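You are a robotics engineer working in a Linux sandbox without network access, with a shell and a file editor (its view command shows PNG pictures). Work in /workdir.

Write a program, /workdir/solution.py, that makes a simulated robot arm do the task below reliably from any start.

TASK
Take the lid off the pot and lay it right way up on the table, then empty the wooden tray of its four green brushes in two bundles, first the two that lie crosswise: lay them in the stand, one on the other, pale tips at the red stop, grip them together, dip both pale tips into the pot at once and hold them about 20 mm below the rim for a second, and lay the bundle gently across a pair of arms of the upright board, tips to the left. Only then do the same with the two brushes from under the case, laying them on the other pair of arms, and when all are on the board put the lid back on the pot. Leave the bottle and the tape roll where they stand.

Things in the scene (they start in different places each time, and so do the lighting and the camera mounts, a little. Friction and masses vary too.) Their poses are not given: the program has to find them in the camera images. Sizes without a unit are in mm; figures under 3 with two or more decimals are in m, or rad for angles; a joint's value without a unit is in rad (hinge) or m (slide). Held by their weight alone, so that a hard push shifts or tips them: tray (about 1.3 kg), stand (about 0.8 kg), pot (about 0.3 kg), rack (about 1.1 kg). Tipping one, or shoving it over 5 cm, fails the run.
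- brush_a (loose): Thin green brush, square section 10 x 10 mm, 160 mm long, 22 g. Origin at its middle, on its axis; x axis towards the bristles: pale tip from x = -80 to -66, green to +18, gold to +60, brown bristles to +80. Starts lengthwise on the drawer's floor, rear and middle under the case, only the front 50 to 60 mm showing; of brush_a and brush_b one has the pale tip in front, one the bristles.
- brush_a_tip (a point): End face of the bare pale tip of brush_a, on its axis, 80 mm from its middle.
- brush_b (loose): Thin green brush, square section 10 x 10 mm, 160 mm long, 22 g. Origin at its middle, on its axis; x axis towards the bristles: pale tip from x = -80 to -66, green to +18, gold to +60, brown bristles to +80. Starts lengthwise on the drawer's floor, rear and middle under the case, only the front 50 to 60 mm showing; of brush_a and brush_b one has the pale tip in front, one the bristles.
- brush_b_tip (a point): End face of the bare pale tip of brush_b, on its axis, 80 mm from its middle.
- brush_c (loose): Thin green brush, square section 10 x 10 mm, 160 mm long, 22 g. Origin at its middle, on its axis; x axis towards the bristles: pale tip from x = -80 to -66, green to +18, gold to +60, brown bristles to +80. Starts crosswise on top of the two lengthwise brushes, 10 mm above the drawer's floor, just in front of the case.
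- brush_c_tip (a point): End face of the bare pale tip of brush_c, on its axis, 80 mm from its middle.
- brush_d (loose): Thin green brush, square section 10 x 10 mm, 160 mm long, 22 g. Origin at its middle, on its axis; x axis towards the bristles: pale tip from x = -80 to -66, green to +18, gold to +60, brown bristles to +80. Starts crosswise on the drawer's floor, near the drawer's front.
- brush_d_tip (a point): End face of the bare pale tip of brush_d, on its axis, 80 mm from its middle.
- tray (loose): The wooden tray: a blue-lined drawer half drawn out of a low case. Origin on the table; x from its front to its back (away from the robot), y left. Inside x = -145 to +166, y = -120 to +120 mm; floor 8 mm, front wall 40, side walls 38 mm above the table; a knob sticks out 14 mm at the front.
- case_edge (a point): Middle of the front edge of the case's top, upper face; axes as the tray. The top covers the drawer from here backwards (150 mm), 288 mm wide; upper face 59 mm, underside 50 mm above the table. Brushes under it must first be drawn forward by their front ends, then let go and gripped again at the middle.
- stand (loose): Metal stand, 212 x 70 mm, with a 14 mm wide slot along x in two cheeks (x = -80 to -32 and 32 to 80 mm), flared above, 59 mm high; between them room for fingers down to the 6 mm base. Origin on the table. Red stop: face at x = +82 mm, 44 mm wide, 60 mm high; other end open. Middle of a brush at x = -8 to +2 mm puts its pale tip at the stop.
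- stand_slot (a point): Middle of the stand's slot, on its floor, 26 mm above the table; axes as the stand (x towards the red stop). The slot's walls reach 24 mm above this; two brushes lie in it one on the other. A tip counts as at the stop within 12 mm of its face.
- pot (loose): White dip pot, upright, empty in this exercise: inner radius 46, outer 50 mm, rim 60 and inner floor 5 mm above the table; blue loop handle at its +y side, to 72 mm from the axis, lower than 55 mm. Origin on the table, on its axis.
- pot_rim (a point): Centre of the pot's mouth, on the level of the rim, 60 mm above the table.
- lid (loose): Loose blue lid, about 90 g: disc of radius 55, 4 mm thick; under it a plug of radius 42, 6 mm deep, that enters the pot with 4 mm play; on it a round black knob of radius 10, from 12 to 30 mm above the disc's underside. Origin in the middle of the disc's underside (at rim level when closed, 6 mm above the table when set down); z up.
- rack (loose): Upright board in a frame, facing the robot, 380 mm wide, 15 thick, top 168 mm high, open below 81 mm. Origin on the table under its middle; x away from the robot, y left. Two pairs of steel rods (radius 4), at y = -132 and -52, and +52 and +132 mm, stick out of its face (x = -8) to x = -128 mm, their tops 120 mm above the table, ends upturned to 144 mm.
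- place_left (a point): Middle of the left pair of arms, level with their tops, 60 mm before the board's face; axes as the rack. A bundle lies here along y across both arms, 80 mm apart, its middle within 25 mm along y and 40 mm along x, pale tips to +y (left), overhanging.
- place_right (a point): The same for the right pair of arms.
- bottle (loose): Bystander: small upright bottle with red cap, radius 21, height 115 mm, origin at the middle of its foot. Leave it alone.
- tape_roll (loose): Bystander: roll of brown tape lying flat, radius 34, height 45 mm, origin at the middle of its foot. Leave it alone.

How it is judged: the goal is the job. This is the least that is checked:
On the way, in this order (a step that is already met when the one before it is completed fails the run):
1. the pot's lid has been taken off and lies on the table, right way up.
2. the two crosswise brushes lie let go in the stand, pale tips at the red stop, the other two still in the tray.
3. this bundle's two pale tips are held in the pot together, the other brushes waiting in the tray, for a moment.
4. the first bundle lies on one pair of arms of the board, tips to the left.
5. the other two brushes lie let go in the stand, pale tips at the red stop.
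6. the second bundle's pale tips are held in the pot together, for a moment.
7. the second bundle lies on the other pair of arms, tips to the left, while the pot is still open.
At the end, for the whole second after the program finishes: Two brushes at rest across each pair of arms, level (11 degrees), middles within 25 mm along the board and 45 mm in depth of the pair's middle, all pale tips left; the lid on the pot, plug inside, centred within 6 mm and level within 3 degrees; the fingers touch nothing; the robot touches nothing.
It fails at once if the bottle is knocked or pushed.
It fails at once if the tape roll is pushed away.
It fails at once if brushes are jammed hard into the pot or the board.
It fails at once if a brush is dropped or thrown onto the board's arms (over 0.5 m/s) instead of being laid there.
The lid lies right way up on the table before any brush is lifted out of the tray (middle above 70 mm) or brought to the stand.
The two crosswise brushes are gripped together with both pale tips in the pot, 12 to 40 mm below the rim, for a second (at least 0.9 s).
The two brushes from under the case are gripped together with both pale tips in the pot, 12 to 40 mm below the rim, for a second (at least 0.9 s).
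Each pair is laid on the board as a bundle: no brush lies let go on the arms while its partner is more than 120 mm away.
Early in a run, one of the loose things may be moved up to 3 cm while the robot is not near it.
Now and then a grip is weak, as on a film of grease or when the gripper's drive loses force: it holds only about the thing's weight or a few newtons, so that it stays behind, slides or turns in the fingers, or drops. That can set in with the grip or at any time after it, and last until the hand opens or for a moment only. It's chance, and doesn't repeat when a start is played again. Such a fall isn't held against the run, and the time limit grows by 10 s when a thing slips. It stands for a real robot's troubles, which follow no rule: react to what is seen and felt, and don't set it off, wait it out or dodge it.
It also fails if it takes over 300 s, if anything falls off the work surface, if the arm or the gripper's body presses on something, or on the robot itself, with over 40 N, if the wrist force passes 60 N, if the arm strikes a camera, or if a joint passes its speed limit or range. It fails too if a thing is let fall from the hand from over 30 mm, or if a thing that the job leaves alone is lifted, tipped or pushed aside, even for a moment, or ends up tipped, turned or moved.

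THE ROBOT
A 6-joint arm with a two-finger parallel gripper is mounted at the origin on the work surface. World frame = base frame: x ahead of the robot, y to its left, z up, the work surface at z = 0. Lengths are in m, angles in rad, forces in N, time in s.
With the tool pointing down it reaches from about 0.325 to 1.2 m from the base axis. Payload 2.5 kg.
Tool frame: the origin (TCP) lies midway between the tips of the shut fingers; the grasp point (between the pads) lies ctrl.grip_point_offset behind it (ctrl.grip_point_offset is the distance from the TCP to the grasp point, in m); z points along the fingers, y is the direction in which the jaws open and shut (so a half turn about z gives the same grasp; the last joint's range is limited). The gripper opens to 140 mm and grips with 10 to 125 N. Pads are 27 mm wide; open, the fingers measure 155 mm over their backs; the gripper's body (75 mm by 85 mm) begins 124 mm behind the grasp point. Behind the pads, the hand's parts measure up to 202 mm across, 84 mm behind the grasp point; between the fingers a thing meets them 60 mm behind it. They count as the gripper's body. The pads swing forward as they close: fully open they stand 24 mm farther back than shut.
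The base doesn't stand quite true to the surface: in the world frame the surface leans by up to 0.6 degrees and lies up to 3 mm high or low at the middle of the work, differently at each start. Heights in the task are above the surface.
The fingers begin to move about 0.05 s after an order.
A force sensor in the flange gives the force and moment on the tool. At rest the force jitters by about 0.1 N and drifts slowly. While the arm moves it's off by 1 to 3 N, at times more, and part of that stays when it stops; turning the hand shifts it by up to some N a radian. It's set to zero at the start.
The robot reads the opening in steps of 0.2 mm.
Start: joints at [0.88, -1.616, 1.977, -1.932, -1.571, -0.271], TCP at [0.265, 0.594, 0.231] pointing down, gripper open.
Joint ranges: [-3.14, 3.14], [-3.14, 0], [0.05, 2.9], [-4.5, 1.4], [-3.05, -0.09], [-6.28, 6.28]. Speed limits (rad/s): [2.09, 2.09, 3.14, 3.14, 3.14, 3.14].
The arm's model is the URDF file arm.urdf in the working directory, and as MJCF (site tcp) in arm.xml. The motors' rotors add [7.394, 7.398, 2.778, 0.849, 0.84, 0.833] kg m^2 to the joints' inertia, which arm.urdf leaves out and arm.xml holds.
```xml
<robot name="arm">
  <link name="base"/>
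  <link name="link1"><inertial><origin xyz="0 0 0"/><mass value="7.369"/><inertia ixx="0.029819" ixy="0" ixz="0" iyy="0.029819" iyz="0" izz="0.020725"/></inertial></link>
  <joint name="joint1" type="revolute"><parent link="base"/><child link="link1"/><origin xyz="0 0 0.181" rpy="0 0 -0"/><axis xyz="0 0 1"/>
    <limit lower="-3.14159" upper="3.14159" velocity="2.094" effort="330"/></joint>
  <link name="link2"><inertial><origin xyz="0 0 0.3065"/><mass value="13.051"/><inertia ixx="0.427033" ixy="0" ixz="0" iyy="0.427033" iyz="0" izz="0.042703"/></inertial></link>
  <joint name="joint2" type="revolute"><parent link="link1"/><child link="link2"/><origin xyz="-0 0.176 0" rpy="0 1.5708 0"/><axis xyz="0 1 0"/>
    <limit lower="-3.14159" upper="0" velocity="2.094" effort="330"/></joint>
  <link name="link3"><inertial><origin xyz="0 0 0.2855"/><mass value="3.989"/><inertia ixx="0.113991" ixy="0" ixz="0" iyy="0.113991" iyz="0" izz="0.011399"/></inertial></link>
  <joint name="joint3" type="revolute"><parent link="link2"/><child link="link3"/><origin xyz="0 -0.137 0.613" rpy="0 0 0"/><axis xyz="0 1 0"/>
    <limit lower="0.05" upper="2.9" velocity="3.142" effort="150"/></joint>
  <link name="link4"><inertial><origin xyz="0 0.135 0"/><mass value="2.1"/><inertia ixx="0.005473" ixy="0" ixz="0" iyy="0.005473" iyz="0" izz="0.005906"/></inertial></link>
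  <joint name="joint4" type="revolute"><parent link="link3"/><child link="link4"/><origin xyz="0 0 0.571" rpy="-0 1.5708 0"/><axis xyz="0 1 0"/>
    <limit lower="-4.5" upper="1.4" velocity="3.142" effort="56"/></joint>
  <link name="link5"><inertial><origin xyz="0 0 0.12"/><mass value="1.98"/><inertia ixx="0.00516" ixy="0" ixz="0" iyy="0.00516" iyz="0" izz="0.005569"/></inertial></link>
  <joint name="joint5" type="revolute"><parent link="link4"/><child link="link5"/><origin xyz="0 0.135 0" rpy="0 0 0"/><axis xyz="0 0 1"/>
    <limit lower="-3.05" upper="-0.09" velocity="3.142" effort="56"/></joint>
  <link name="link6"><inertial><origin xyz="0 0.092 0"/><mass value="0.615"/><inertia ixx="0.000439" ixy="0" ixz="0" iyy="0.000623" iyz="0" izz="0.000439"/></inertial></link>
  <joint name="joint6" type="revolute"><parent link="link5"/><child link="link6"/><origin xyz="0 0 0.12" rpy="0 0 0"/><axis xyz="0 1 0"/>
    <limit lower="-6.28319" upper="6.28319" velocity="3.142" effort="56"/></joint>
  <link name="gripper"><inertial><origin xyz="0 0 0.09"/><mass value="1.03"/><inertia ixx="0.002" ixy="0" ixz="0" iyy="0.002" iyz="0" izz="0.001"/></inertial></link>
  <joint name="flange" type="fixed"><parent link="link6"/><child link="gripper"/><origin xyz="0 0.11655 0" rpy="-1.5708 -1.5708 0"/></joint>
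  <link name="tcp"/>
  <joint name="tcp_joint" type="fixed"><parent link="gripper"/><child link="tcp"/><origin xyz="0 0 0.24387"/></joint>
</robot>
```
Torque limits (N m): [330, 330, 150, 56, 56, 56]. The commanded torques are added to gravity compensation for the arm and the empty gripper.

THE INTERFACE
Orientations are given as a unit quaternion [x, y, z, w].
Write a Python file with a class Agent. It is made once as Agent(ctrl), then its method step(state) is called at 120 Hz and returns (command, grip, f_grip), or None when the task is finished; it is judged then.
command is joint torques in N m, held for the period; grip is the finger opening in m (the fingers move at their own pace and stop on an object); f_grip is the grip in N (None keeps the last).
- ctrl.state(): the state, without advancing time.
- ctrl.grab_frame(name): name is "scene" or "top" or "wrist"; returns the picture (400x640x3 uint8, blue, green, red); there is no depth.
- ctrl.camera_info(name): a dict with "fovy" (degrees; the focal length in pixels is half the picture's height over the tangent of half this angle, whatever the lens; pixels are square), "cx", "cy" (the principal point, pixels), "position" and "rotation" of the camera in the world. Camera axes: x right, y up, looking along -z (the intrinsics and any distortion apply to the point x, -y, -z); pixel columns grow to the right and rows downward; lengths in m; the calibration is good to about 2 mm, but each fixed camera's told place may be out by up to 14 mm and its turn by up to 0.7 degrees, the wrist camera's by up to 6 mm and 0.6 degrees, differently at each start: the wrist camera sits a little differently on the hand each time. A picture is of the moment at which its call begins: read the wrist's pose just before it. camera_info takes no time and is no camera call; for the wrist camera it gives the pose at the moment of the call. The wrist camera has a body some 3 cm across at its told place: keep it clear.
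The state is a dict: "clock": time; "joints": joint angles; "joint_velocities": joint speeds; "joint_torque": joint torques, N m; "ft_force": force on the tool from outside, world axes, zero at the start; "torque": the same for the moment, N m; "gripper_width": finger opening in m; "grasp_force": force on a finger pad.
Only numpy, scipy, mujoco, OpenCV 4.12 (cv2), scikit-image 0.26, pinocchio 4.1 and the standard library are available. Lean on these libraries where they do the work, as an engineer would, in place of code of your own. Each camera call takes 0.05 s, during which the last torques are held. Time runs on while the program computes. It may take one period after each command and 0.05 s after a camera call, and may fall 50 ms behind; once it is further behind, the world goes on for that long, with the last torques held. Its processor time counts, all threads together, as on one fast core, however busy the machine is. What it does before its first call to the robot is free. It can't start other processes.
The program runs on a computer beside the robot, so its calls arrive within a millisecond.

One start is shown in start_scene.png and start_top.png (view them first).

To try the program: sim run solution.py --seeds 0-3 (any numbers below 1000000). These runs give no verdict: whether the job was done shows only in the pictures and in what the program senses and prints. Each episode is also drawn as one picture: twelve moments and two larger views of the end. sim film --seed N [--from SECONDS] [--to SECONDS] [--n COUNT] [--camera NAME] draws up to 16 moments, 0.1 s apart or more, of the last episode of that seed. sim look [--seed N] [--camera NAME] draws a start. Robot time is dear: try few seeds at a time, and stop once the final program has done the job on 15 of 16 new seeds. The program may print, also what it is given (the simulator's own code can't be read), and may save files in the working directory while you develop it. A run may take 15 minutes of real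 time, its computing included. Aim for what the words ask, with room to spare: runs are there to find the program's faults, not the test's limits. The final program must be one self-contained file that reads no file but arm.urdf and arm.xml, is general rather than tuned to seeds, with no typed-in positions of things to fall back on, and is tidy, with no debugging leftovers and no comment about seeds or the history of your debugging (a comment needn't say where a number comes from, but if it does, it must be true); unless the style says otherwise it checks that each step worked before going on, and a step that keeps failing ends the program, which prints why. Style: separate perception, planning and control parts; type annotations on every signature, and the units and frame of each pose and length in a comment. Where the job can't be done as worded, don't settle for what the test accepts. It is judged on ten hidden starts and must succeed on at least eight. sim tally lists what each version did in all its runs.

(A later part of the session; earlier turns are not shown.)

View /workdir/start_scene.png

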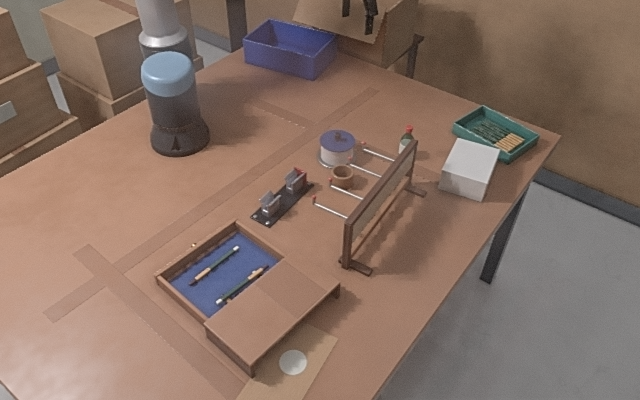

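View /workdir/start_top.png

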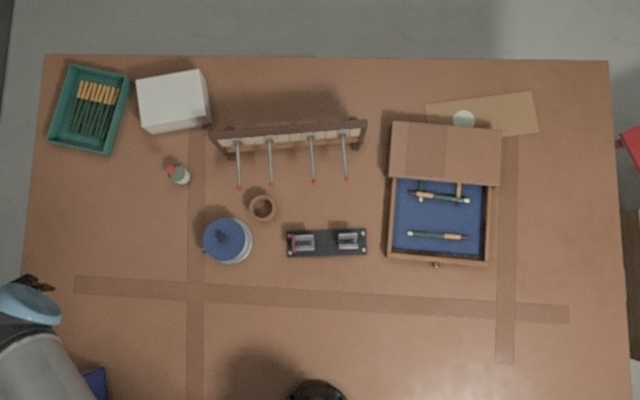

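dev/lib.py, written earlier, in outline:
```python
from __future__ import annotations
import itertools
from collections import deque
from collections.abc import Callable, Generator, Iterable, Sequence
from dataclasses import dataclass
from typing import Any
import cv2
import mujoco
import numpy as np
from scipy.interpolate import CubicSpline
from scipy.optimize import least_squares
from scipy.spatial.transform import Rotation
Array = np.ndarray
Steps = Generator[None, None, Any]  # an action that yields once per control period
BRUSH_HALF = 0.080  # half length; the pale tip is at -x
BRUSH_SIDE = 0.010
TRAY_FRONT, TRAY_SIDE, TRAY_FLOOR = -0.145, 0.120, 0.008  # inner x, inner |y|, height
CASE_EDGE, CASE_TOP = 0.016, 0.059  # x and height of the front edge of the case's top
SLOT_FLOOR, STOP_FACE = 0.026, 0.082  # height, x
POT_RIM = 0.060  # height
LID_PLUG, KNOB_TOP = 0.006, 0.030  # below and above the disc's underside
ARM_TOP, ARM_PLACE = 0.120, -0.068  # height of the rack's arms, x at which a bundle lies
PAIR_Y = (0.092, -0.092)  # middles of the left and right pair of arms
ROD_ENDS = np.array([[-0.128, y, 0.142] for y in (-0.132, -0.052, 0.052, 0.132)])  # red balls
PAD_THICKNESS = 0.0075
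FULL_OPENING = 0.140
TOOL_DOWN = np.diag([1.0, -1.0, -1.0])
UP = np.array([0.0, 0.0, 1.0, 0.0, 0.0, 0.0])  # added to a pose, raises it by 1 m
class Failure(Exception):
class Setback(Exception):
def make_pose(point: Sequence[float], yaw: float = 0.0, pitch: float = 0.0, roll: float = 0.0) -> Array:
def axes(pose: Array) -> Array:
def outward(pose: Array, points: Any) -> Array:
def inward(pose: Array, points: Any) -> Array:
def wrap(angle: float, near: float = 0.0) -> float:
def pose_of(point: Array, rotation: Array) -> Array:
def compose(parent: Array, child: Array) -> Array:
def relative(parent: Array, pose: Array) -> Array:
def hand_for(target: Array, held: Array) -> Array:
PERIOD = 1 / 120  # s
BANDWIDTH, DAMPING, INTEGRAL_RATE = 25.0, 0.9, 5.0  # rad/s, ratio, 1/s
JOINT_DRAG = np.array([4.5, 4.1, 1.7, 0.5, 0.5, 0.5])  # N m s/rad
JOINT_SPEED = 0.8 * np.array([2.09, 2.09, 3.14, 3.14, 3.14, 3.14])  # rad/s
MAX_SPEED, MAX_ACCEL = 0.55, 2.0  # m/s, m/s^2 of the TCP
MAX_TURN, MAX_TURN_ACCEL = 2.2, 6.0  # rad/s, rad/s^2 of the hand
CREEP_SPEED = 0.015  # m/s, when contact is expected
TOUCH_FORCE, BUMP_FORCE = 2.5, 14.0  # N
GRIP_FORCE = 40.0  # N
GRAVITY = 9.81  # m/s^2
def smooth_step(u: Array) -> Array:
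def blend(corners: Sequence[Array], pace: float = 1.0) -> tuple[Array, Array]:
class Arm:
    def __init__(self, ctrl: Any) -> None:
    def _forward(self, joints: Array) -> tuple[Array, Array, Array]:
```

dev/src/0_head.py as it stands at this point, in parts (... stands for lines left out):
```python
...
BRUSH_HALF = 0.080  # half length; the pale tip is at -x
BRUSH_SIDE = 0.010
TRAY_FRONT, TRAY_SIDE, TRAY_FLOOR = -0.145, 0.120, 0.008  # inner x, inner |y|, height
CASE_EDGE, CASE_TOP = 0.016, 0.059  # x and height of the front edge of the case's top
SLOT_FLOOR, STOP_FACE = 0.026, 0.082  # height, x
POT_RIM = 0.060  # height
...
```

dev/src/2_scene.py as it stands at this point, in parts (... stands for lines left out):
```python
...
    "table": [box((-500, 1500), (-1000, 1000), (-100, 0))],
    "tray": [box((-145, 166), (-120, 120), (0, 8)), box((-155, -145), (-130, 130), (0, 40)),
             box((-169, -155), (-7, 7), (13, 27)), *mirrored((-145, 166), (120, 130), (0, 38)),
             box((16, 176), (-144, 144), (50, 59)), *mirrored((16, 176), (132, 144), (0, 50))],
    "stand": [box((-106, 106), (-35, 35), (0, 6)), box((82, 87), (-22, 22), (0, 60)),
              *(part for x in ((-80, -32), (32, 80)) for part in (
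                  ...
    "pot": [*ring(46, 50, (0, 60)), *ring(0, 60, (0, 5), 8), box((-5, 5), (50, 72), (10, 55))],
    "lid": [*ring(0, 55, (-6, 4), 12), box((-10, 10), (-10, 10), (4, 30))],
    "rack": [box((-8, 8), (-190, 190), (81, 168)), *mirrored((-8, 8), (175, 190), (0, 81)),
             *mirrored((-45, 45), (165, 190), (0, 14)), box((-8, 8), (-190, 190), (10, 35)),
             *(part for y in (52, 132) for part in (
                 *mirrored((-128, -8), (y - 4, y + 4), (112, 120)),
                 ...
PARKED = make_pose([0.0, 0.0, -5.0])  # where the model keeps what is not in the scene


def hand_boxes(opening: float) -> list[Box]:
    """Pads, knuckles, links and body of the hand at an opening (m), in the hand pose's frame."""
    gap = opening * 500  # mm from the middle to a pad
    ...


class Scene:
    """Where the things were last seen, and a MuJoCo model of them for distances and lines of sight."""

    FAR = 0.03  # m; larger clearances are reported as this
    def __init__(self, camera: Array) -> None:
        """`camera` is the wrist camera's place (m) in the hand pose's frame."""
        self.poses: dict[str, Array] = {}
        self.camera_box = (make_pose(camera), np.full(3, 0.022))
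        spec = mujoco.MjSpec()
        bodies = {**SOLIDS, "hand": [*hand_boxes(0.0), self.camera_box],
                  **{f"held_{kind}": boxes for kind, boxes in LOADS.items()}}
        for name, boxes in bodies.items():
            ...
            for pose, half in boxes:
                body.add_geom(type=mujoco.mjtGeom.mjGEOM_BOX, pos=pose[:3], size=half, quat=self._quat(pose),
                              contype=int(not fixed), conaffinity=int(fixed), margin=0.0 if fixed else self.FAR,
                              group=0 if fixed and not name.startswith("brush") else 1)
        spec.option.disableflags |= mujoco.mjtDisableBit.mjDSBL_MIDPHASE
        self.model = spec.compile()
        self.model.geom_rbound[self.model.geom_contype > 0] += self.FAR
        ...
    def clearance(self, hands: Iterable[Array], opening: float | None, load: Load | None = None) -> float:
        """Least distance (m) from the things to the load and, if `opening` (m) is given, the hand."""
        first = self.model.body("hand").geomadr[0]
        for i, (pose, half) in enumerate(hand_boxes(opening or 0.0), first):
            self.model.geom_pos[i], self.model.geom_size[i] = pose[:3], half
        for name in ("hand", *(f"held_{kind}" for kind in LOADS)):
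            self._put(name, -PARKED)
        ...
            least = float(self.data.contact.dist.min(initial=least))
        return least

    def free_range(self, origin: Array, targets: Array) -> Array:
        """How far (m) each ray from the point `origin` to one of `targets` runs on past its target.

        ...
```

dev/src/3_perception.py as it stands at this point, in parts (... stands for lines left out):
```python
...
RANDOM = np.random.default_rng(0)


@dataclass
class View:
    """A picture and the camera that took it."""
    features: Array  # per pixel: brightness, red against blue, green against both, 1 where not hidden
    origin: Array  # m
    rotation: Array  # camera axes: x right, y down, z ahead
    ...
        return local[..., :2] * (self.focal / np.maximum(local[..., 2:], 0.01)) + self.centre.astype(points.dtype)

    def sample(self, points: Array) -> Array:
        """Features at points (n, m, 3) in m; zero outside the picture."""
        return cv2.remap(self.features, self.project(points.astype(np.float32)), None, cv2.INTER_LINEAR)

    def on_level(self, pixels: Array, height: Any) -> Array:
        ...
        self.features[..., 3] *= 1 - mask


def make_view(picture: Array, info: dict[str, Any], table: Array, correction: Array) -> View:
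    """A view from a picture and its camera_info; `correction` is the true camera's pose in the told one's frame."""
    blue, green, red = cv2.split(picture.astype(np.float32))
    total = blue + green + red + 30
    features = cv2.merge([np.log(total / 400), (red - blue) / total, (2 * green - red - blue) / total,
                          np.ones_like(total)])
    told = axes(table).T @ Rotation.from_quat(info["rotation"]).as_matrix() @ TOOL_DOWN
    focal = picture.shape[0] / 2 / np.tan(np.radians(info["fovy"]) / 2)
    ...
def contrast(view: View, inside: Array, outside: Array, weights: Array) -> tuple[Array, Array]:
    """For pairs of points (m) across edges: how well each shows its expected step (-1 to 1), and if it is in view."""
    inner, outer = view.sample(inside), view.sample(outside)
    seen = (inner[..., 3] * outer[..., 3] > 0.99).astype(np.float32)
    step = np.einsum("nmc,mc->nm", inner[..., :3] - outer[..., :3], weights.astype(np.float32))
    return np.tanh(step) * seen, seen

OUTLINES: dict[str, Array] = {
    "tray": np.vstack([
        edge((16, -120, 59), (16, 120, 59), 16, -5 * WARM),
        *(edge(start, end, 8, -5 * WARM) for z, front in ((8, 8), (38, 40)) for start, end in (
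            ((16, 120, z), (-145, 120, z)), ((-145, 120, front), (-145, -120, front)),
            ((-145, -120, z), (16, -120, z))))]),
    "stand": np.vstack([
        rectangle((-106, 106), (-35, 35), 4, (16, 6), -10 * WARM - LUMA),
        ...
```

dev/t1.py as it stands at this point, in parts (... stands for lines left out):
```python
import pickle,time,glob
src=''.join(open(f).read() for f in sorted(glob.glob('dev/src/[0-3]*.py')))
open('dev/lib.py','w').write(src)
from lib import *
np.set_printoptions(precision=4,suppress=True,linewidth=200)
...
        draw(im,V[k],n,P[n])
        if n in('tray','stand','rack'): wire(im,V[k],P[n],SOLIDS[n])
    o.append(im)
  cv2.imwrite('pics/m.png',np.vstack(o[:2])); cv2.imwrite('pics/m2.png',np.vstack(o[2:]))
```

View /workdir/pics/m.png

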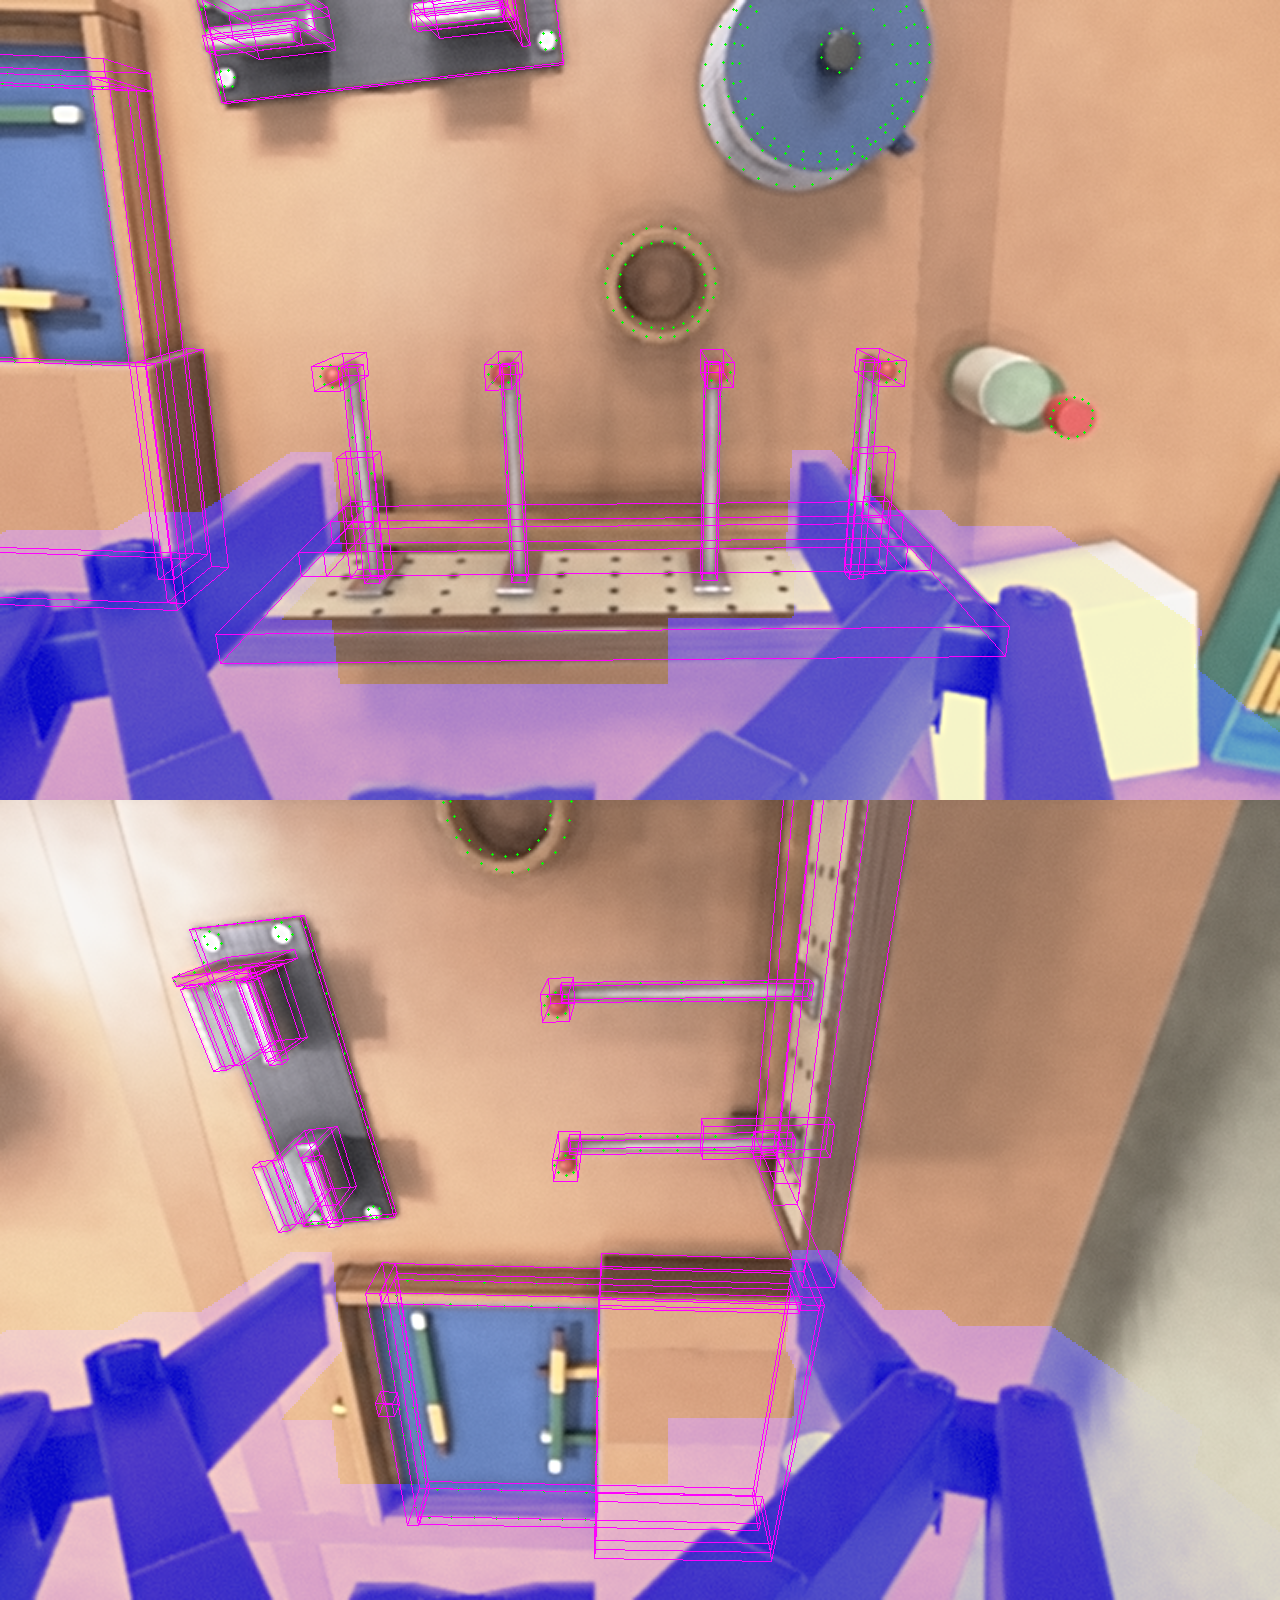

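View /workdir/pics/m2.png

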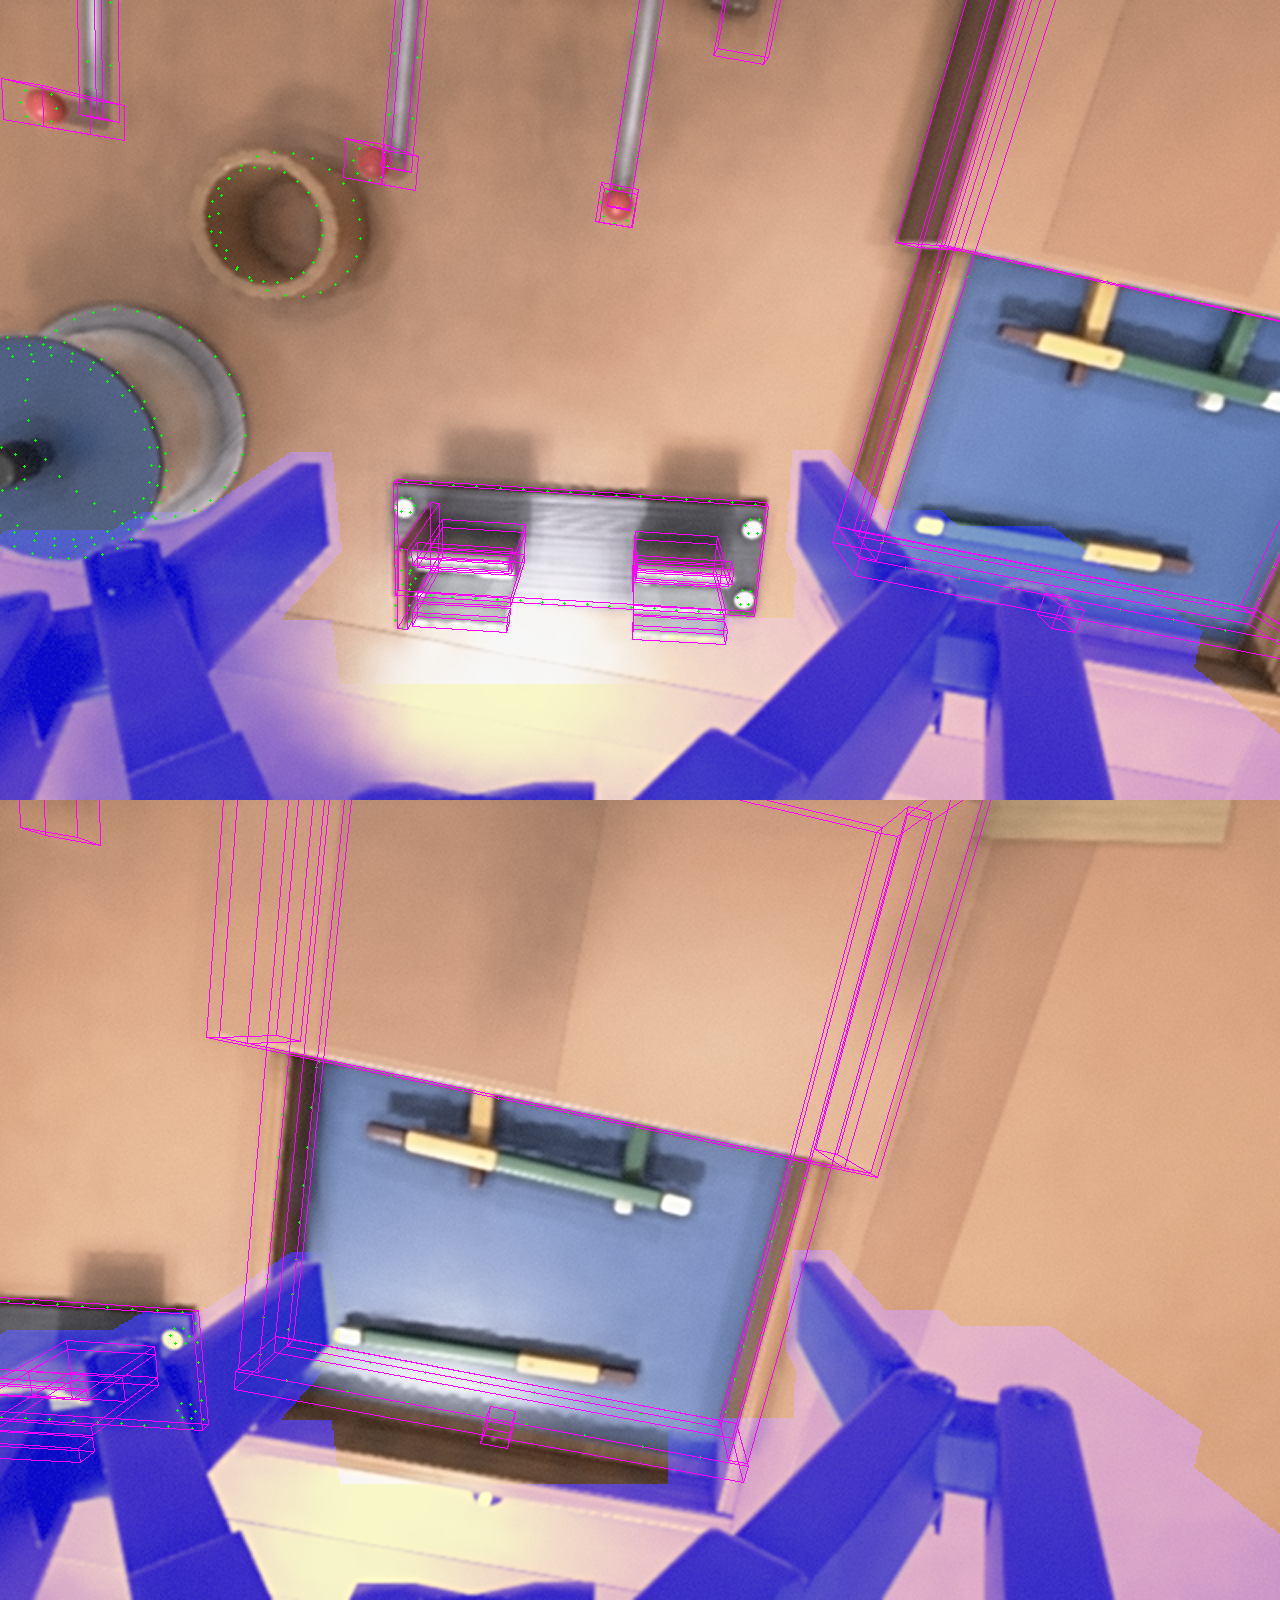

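```bash
cd /workdir; python3 - <<'EOF'
import re
def sub(f,a,b,n=1):
    s=open(f).read(); assert a in s,(f,a); open(f,'w').write(s.replace(a,b) if n==0 else s.replace(a,b,n))
h,sc,p='dev/src/0_head.py','dev/src/2_scene.py','dev/src/3_perception.py'
sub(h,'0.016, 0.059','0.045, 0.059'); sub(h,'y, 0.142]','y, 0.140]')
sub(sc,'box((16, 176), (-144, 144), (50, 59)), *mirrored((16, 176), (132, 144), (0, 50))','box((45, 195), (-144, 144), (50, 59)), *mirrored((45, 195), (132, 144), (0, 50))')
sub(sc,'*mirrored((-45, 45), (165, 190), (0, 14))','*mirrored((-40, 50), (140, 170), (0, 14))')
s=open(sc).read(); a=s.index('def hand_boxes'); b=s.index('@dataclass')
s=s[:a]+'''def finger_boxes(opening: float) -> list[Box]:
    """Pads, knuckles and links of both fingers at an opening (m), in the hand pose's frame."""
    gap = opening * 500  # mm from the middle to a pad
    back = 24 * (opening / FULL_OPENING) ** 2.3  # mm that the pads have swung back
    parts = [*mirrored((-13.5, 13.5), (gap, gap + PAD_THICKNESS * 1000), (back, back + 66)),
             *mirrored((-14, 14), (gap, gap + 20), (back + 50, back + 70)),
             *mirrored((-14, 14), (gap, gap + 32), (back + 70, back + 95))]
    links = [(19, (gap + 8, back + 78), (13, 182)), (14, (gap + 26, back + 88), (56 + 0.2 * gap, 185))]
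    for side, (half_width, low, high) in itertools.product((1, -1), links):
        (y, z), (dy, dz) = np.add(low, high) / 2000, np.subtract(high, low) / 2000
        parts.append((make_pose([0, side * y, z], roll=-side * np.arctan2(dy, dz)),
                      np.array([half_width / 1000, 0.008, np.hypot(dy, dz)])))
    return parts


PALM = [box((-38, 38), (-43, 43), (143, 244)), box((-14, 14), (-66, 66), (170, 205)),
        box((-48, 48), (-48, 48), (244, 420))]


'''+s[b:]
s=s.replace('''        self.camera_box = (make_pose(camera), np.full(3, 0.022))
''','').replace('[*hand_boxes(0.0), self.camera_box]','[*finger_boxes(0.0), *PALM, (make_pose(camera), np.full(3, 0.022))]')
s=s.replace('''enumerate(hand_boxes(opening or 0.0), first):
            self.model.geom_pos[i], self.model.geom_size[i] = pose[:3], half''','''enumerate(finger_boxes(opening or 0.0), first):
            self.model.geom_pos[i], self.model.geom_quat[i], self.model.geom_size[i] = pose[:3], self._quat(pose), half''')
a=s.index('    def free_range'); s=s[:a].rstrip()+'\n\n\n'
s=s.replace(''',
                              group=0 if fixed and not name.startswith("brush") else 1)''',')').replace("for distances and lines of sight","for distances")
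open(sc,'w').write(s)

s=open(p).read()
s=s.replace('per pixel: brightness, red against blue, green against both, 1 where not hidden','per pixel: brightness, red against blue, green against both, height (m) below which all is hidden')
s=s.replace('''in m; zero outside the picture."""
        return cv2.remap(self.features, self.project(points.astype(np.float32)), None, cv2.INTER_LINEAR)''','''in m."""
        return cv2.remap(self.features, self.project(points.astype(np.float32)), None, cv2.INTER_LINEAR,
                         borderValue=(0, 0, 0, OPAQUE))''')
a=s.index('    def hide'); b=s.index('def make_view')
s=s[:a]+'''    def cover(self, frame: Array, boxes: Iterable[Box], opaque: bool = False) -> None:
        """Note that boxes, given in the frame `frame`, hide what is below their tops, or everything if `opaque`."""
        ceiling = np.zeros(self.features.shape[:2], np.float32)
        signs = np.array(list(itertools.product((-1, 1), (-1, 1), (-1, 1) if opaque else (1,))))
        corners = [outward(frame, outward(pose, signs * (half + 0.002 * opaque))) for pose, half in boxes]
        for points in sorted(corners, key=lambda points: points[:, 2].max()):
            outline = cv2.convexHull(self.project(points).round().astype(np.int32))
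            cv2.fillConvexPoly(ceiling, outline, OPAQUE if opaque else points[:, 2].max())
        np.maximum(self.features[..., 3], ceiling, out=self.features[..., 3])


'''+s[b:]
s=s.replace("np.ones_like(total)","np.zeros_like(total)").replace("RANDOM = ","OPAQUE = 5.0  # m, a height that hides everything\nRANDOM = ")
s=s.replace("seen = (inner[..., 3] * outer[..., 3] > 0.99).astype(np.float32)","seen = (np.maximum(inner[..., 3], outer[..., 3]) < inside[..., 2] + 0.012).astype(np.float32)")
s=s.replace("(16, -120, 59), (16, 120, 59)","(45, -120, 59), (45, 120, 59)").replace("((16, 120, z)","((45, 120, z)").replace("(16, -120, z)","(45, -120, z)")
s+='''def find_rod_ends(view: View, rack: Array) -> dict[int, Array]:
    """Pixel positions of the red balls near where the pose `rack` puts them, by index into ROD_ENDS."""
    redness = -view.features[..., 2]
    _, labels, stats, middles = cv2.connectedComponentsWithStats((redness > 0.11).astype(np.uint8))
    found = {}
    for index, end in enumerate(outward(rack, ROD_ENDS)):
        scale = view.focal / np.linalg.norm(end - view.origin)  # pixels per m
        misses = np.linalg.norm(middles - view.project(end), axis=1)
        for label in np.flatnonzero(misses < 0.025 * scale):
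            if 0.003 * scale < np.sqrt(stats[label, cv2.CC_STAT_AREA] / np.pi) < 0.0075 * scale:
                rows, columns = np.nonzero(labels == label)
                weights = np.minimum(redness[rows, columns], 0.17) - 0.11
                pixel = np.average(np.c_[columns, rows], axis=0, weights=weights)
                if view.sample(view.on_level(pixel + 9 * np.array([[1, 0], [0, 1], [-1, 0], [0, -1]]), 0)[None]
                               )[..., 3].max() == 0:
                    found[index] = pixel
    return found


def calibrate(views: Sequence[View], rack: Array) -> tuple[Array, Array] | None:
    """Adjust the wrist camera's mount to uncorrected views of the rack's red balls.

    Returns the true camera's pose in the told one's frame and the rack's pose, or None for a poor fit.
    """
    sightings = [(view, index, pixel) for view in views for index, pixel in find_rod_ends(view, rack).items()]
    if len(sightings) < 2.5 * len(views):
        return None

    def misses(unknowns: Array) -> Array:
        """Pixel errors, then a weak pull towards the told mount and an upright rack."""
        correction, turn = unknowns[:6], axes(unknowns[:6])
        ends = outward(unknowns[6:], ROD_ENDS)
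        errors = []
        for view, index, pixel in sightings:
            local = ((ends[index] - view.origin) @ view.rotation - correction[:3]) @ turn
            errors.append(local[:2] / local[2] * view.focal + view.centre - pixel)
        return np.r_[np.ravel(errors), 30 * correction, 1000 * unknowns[10]]

    result = least_squares(misses, np.r_[np.zeros(6), rack], loss="cauchy", f_scale=0.5, x_scale=0.01)
    if np.percentile(np.abs(result.fun[:-7]), 85) > 0.7:
        return None
    return result.x[:6], result.x[6:]


def brush_marks() -> Array:
    """Edge samples of a brush, one per row: x (m), side (share of the half width), the outward
    direction (along, sideways), and the feature weights of the step from outside to inside."""
    sections = [(np.linspace(-77, -69, 3), 1.0, 2.5 * LUMA), (np.linspace(-60, 12, 10), 1.0, 14 * GREEN),
                (np.linspace(23, 55, 6), 1.0, 10 * GREEN + LUMA), (np.linspace(66, 76, 2), 0.75, -6 * GREEN)]
    steps = [(-80, -1, 3 * LUMA), (-66, 1, 2.5 * LUMA), (18, -1, 1.5 * LUMA + 3 * WARM), (60, 1, 2.5 * LUMA)]
    return np.array(
        [[x / 1000, side * width, 0, side, *weights] for xs, width, weights in sections for x in xs for side in (-1, 1)]
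        + [[x / 1000, side, way, 0, *weights] for x, way, weights in steps for side in np.linspace(-0.45, 0.45, 4)],
        np.float32)


BRUSH_MARKS = brush_marks()


def brush_evidence(views: Sequence[View], poses: Array, scale: float) -> tuple[Array, Array]:
    """Summed contrast and number of samples in view for each brush pose; `scale` widens the edges."""
    along, level, top = np.moveaxis(axes(poses), -1, 0)
    x, side, out_along, out_side = BRUSH_MARKS[:, :4].T
    total = np.zeros((2, len(poses)))
    for view in views:
        across = np.cross(view.origin - poses[:, :3], along)
        across /= np.linalg.norm(across, axis=1, keepdims=True)
        half = 0.0047 * (np.abs(np.sum(across * level, axis=1)) + np.abs(np.sum(across * top, axis=1)))
        basis = np.stack([poses[:, :3], along, across * half[:, None], across, np.cross(along, across)], 1)
        inside, outside = (
            np.stack([np.ones_like(x), x + gap * out_along, side, gap * out_side, 0.005 * np.abs(out_along)], 1)
            @ basis.astype(np.float32) for gap in (-0.002 - 0.002 * scale, 0.002 + 0.003 * scale))
        total += np.sum(contrast(view, inside, outside, BRUSH_MARKS[:, 4:]), axis=2)
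    return total[0], total[1]


def brush_score(views: Sequence[View], poses: Array, scale: float) -> Array:
    """Evidence for each brush pose, less a charge for each sample in view."""
    total, seen = brush_evidence(views, poses, scale)
    return total - 0.2 * seen


def brush_guesses(view: View, middle: Array, radius: float, count: int) -> Array:
    """Random brush poses through the greenish ridges of a view, within `radius` (m) of the point `middle`."""
    green = cv2.GaussianBlur(view.features[..., 2], (0, 0), 1.5)
    ridge = cv2.morphologyEx(green, cv2.MORPH_TOPHAT, np.ones((31, 31)))
    crest = green > cv2.dilate(green, np.ones((7, 7))) - 0.012
    rows, columns = np.nonzero((green > 0.005) & (ridge > 0.03) & crest & (view.features[..., 3] < 1))
    ceiling = view.features[rows, columns, 3]
    near = np.linalg.norm((view.on_level(np.c_[columns, rows], ceiling) - middle)[:, :2], axis=1) < radius
    if not near.any():
        return np.zeros((0, 6))
    chosen = RANDOM.choice(np.flatnonzero(near), count)
    rows, columns, pixels = rows[chosen], columns[chosen], np.c_[columns, rows][chosen]
    dx, dy = (cv2.Sobel(green, cv2.CV_32F, *order) for order in ((1, 0), (0, 1)))
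    xx, xy = (cv2.GaussianBlur(product, (0, 0), 6)[rows, columns] for product in (dx * dx - dy * dy, 2 * dx * dy))
    angle = 0.5 * np.arctan2(xy, xx) + np.pi * (0.5 + RANDOM.integers(0, 2, count))
    kind = RANDOM.random(count)
    height = np.where(kind < 0.4, ceiling[chosen] + RANDOM.choice([0.005, 0.015], count),
                      RANDOM.uniform(0.005, 0.14, count))
    rise = np.where(kind < 0.7, 0.0, RANDOM.uniform(-0.007, 0.007, count))  # m over ten pixels
    point = view.on_level(pixels, height)
    along = view.on_level(pixels + 10 * np.c_[np.cos(angle), np.sin(angle)], height + rise) - point
    along /= np.linalg.norm(along, axis=1, keepdims=True)
    return np.c_[point + along * RANDOM.uniform(-0.055, 0.06, (count, 1)),
                 np.arctan2(along[:, 1], along[:, 0]), -np.arcsin(along[:, 2]), np.zeros(count)]


def fit_brush(views: Sequence[View], guesses: Array) -> tuple[Array, float]:
    """The best brush pose near the best of `guesses`, and its score."""
    def score(poses: Array, scale: float) -> Array:
        """The score in these views."""
        return brush_score(views, poses, scale)

    spread = np.array([0.003, 0.003, 0.006, 0.04, 0.06, 0.0])
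    rough = refine(score, guesses, spread, rounds=4)
    slides = rough + np.outer(np.arange(-0.08, 0.08, 0.002), np.r_[axes(rough)[:, 0], 0, 0, 0])
    turned = slides * [1, 1, 1, 1, -1, 1] + [0, 0, 0, np.pi, 0, 0]
    pose = refine(score, np.vstack([slides, turned]), 0.7 * spread, rounds=8)
    return pose, float(score(pose[None], 0.0)[0])


def find_brushes(views: Sequence[View], scene: Scene, middle: Array, radius: float) -> list[Array]:
    """Poses of the brushes within about `radius` (m) of the point `middle`, clearest first."""
    for view, name in itertools.product(views, scene.poses):
        view.cover(scene[name], SOLIDS[name])
    guesses = np.vstack([brush_guesses(view, middle, radius, 2500) for view in views])
    found: list[Array] = []
    for _ in range(6):
        if not len(guesses):
            break
        scores = np.concatenate([brush_score(views, part, 1.0) for part in np.array_split(guesses, len(guesses) // 500 + 1)])
        guesses = guesses[np.argsort(-scores)[:1500]]
        pose, score = fit_brush(views, guesses[:60])
        total, seen = brush_evidence(views, pose[None], 0.0)
        DEBUG(pose, score, total / np.maximum(seen, 1), seen)
        if score < 2.0 * len(views):
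            break
        if total[0] > 0.42 * seen[0]:
            found.append(pose)
        for view in views:
            view.cover(pose, SOLIDS["brush0"], opaque=True)
    return found


'''
open(p,'w').write(s)
EOF
cat > dev/t1.py <<'EOF'
import pickle,time,glob
src=''.join(open(f).read() for f in sorted(glob.glob('dev/src/[0-3]*.py')))
open('dev/lib.py','w').write(src+'\nDEBUG=print\n')
from lib import *
np.set_printoptions(precision=4,suppress=True,linewidth=200)
class C:
    def state(s): return dict(joints=np.array([0.88, -1.616, 1.977, -1.932, -1.571, -0.271]))
arm=Arm(C())
def draw(im,v,name,pose,k=2):
    for p in v.project(outward(pose,OUTLINES[name][:,:3])): cv2.circle(im,tuple(((p+.5)*k-.5).round().astype(int)),1,(0,255,0),-1)
def wire(im,v,frame,boxes,k=2,col=(255,0,255)):
    signs=np.array(list(itertools.product((-1,1),repeat=3)))
    for pose,half in boxes:
        P=((v.project(outward(frame,outward(pose,signs*half)))+.5)*k-.5).round().astype(int)
        for i in range(8):
            for b in (1,2,4):
                if not i&b: cv2.line(im,tuple(P[i]),tuple(P[i|b]),col,1)
if __name__=='__main__':
 o=[]
 for f,ks,tv in (('sv_467459',range(2,8),(8,9)),('probe',range(2,10),(4,8))):
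  sh,log=pickle.load(open(f'dev/d/{f}.pkl','rb'))
  table=arm.table=np.zeros(6)
  top=make_view(sh[0][2],sh[0][1],table,np.zeros(6))
  def views(corr):
    V=[make_view(s[2],s[1],table,corr) for s in sh]
    for v,s in zip(V[2:],sh[2:]): v.cover(arm.hand_pose(s[3]),finger_boxes(s[4]),True)
    return V
  P={}
  for n,z,yaw,dy in (('rack',0,0,.35),('tray',0,0,.35),('stand',0,np.pi/2,.5),('lid',.06,0,0),('bottle',0,0,0),('tape',0,0,0)):
    t=time.process_time(); p,q=fit_outline(n,[top],make_pose([.58,0,z],yaw),np.r_[.25,.5,0,dy,0,0]); print(n,p,round(q,2),round(time.process_time()-t,2))
    if n=='rack':
        V=views(np.zeros(6)); t=time.process_time(); corr,rk=calibrate([V[k] for k in ks],p); print(corr,rk,time.process_time()-t); V=views(corr)
    t=time.process_time(); p,q=fit_outline(n,V[2:10],p,np.r_[.03,.03,0.004,dy/4,0,0]); print('   ',p,round(q,2),round(time.process_time()-t,2)); P[n]=p
  sc=Scene(np.array([.08,-.02,.224]))
  for n in P: sc[n]=P[n]
  t=time.process_time(); B=find_brushes([V[k] for k in tv],sc,outward(P['tray'],[-.05,0,0]),.2); print(time.process_time()-t)
  for b in B: print(relative(P['tray'],b))
  for k in (tv[1],len(sh)-1 if f=='probe' else 5):
    im=cv2.resize(sh[k][2],None,fx=2,fy=2,interpolation=cv2.INTER_CUBIC)
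    wire(im,V[k],arm.hand_pose(sh[k][3]),finger_boxes(sh[k][4]),col=(255,255,0))
    wire(im,V[k],P['tray'],SOLIDS['tray'])
    for b in B: wire(im,V[k],b,SOLIDS['brush0'],col=(0,0,255))
    o.append(im)
 cv2.imwrite('pics/m.png',np.vstack(o[:2])); cv2.imwrite('pics/m2.png',np.vstack(o[2:]))
 t=time.process_time(); print(sc.clearance([make_pose([.3,.3,z]) for z in np.linspace(.1,.012,30)],.02),time.process_time()-t)
 print(sc.clearance([make_pose([.3,.3,.025],.3,.2)],None,Load('brush',np.zeros(6))), .025-.08*np.sin(.2)-.005*np.cos(.2))
EOF
OPENBLAS_NUM_THREADS=1 python3 dev/t1.py
```

View /workdir/pics/m.png

View /workdir/pics/m2.png

```text
rack [0.7124 0.1108 0.     0.0145 0.     0.    ] 0.53 0.98
[-0.0023  0.0004  0.005   0.0033  0.0045  0.0036] [ 0.7156  0.1123 -0.0002  0.0085 -0.      0.0029] 0.098622722
    [0.7154 0.1121 0.0023 0.0101 0.     0.    ] 0.85 0.16
tray [ 0.5513 -0.3105  0.     -0.024   0.      0.    ] 0.5 1.04
    [ 0.5498 -0.3098 -0.0009 -0.0217  0.      0.    ] 0.4 0.14
stand [ 0.4134 -0.0219  0.      1.6778  0.      0.    ] 0.7 1.18
    [ 0.3995 -0.0281  0.003   1.6765  0.      0.    ] 0.52 0.2
lid [0.4332 0.2231 0.06   0.     0.     0.    ] 0.63 0.07
    [0.434  0.2268 0.059  0.     0.     0.    ] 0.56 0.09
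bottle [0.6134 0.3513 0.     0.     0.     0.    ] 0.71 0.03
    [0.6177 0.3528 0.0023 0.     0.     0.    ] 0.74 0.04
tape [0.5479 0.1353 0.     0.     0.     0.    ] 0.44 0.07
    [ 0.5547  0.1407 -0.0009  0.      0.      0.    ] 0.43 0.09
[ 0.5588 -0.3011  0.024   1.4926 -0.0055  0.    ] 64.66687469482422 [0.7826] [111.]
[ 0.4526 -0.2899  0.0157 -1.5632 -0.0215  0.    ] 43.185400772094724 [0.6746] [91.]
[ 0.622  -0.353   0.0152 -0.0518  0.0112  0.    ] 16.974563789367675 [0.9073] [24.]
[ 0.653  -0.2693  0.0151  0.0456  0.0387  0.    ] 13.57223892211914 [0.6524] [30.]
[ 0.4934 -0.1543  0.1245 -1.7035  0.248   0.    ] 1.7590429306030266 [0.2733] [24.]
0.4592734219999999
[ 0.0088  0.0088  0.0249  1.5143 -0.0055  0.    ]
[-0.0976  0.0178  0.0166 -1.5415 -0.0215  0.    ]
[ 0.0731 -0.0416  0.0161 -0.0301  0.0112  0.    ]
[ 0.1023  0.0427  0.016   0.0673  0.0387 -0.    ]
rack [0.7108 0.1198 0.     0.0785 0.     0.    ] 0.55 0.92
Traceback (most recent call last):
  File "/workdir/dev/t1.py", line 32, in <module>
    V=views(np.zeros(6)); t=time.process_time(); corr,rk=calibrate([V[k] for k in ks],p); print(corr,rk,time.process_time()-t); V=views(corr)
                                                 ^^^^^^^
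TypeError: cannot unpack non-iterable NoneType object
```

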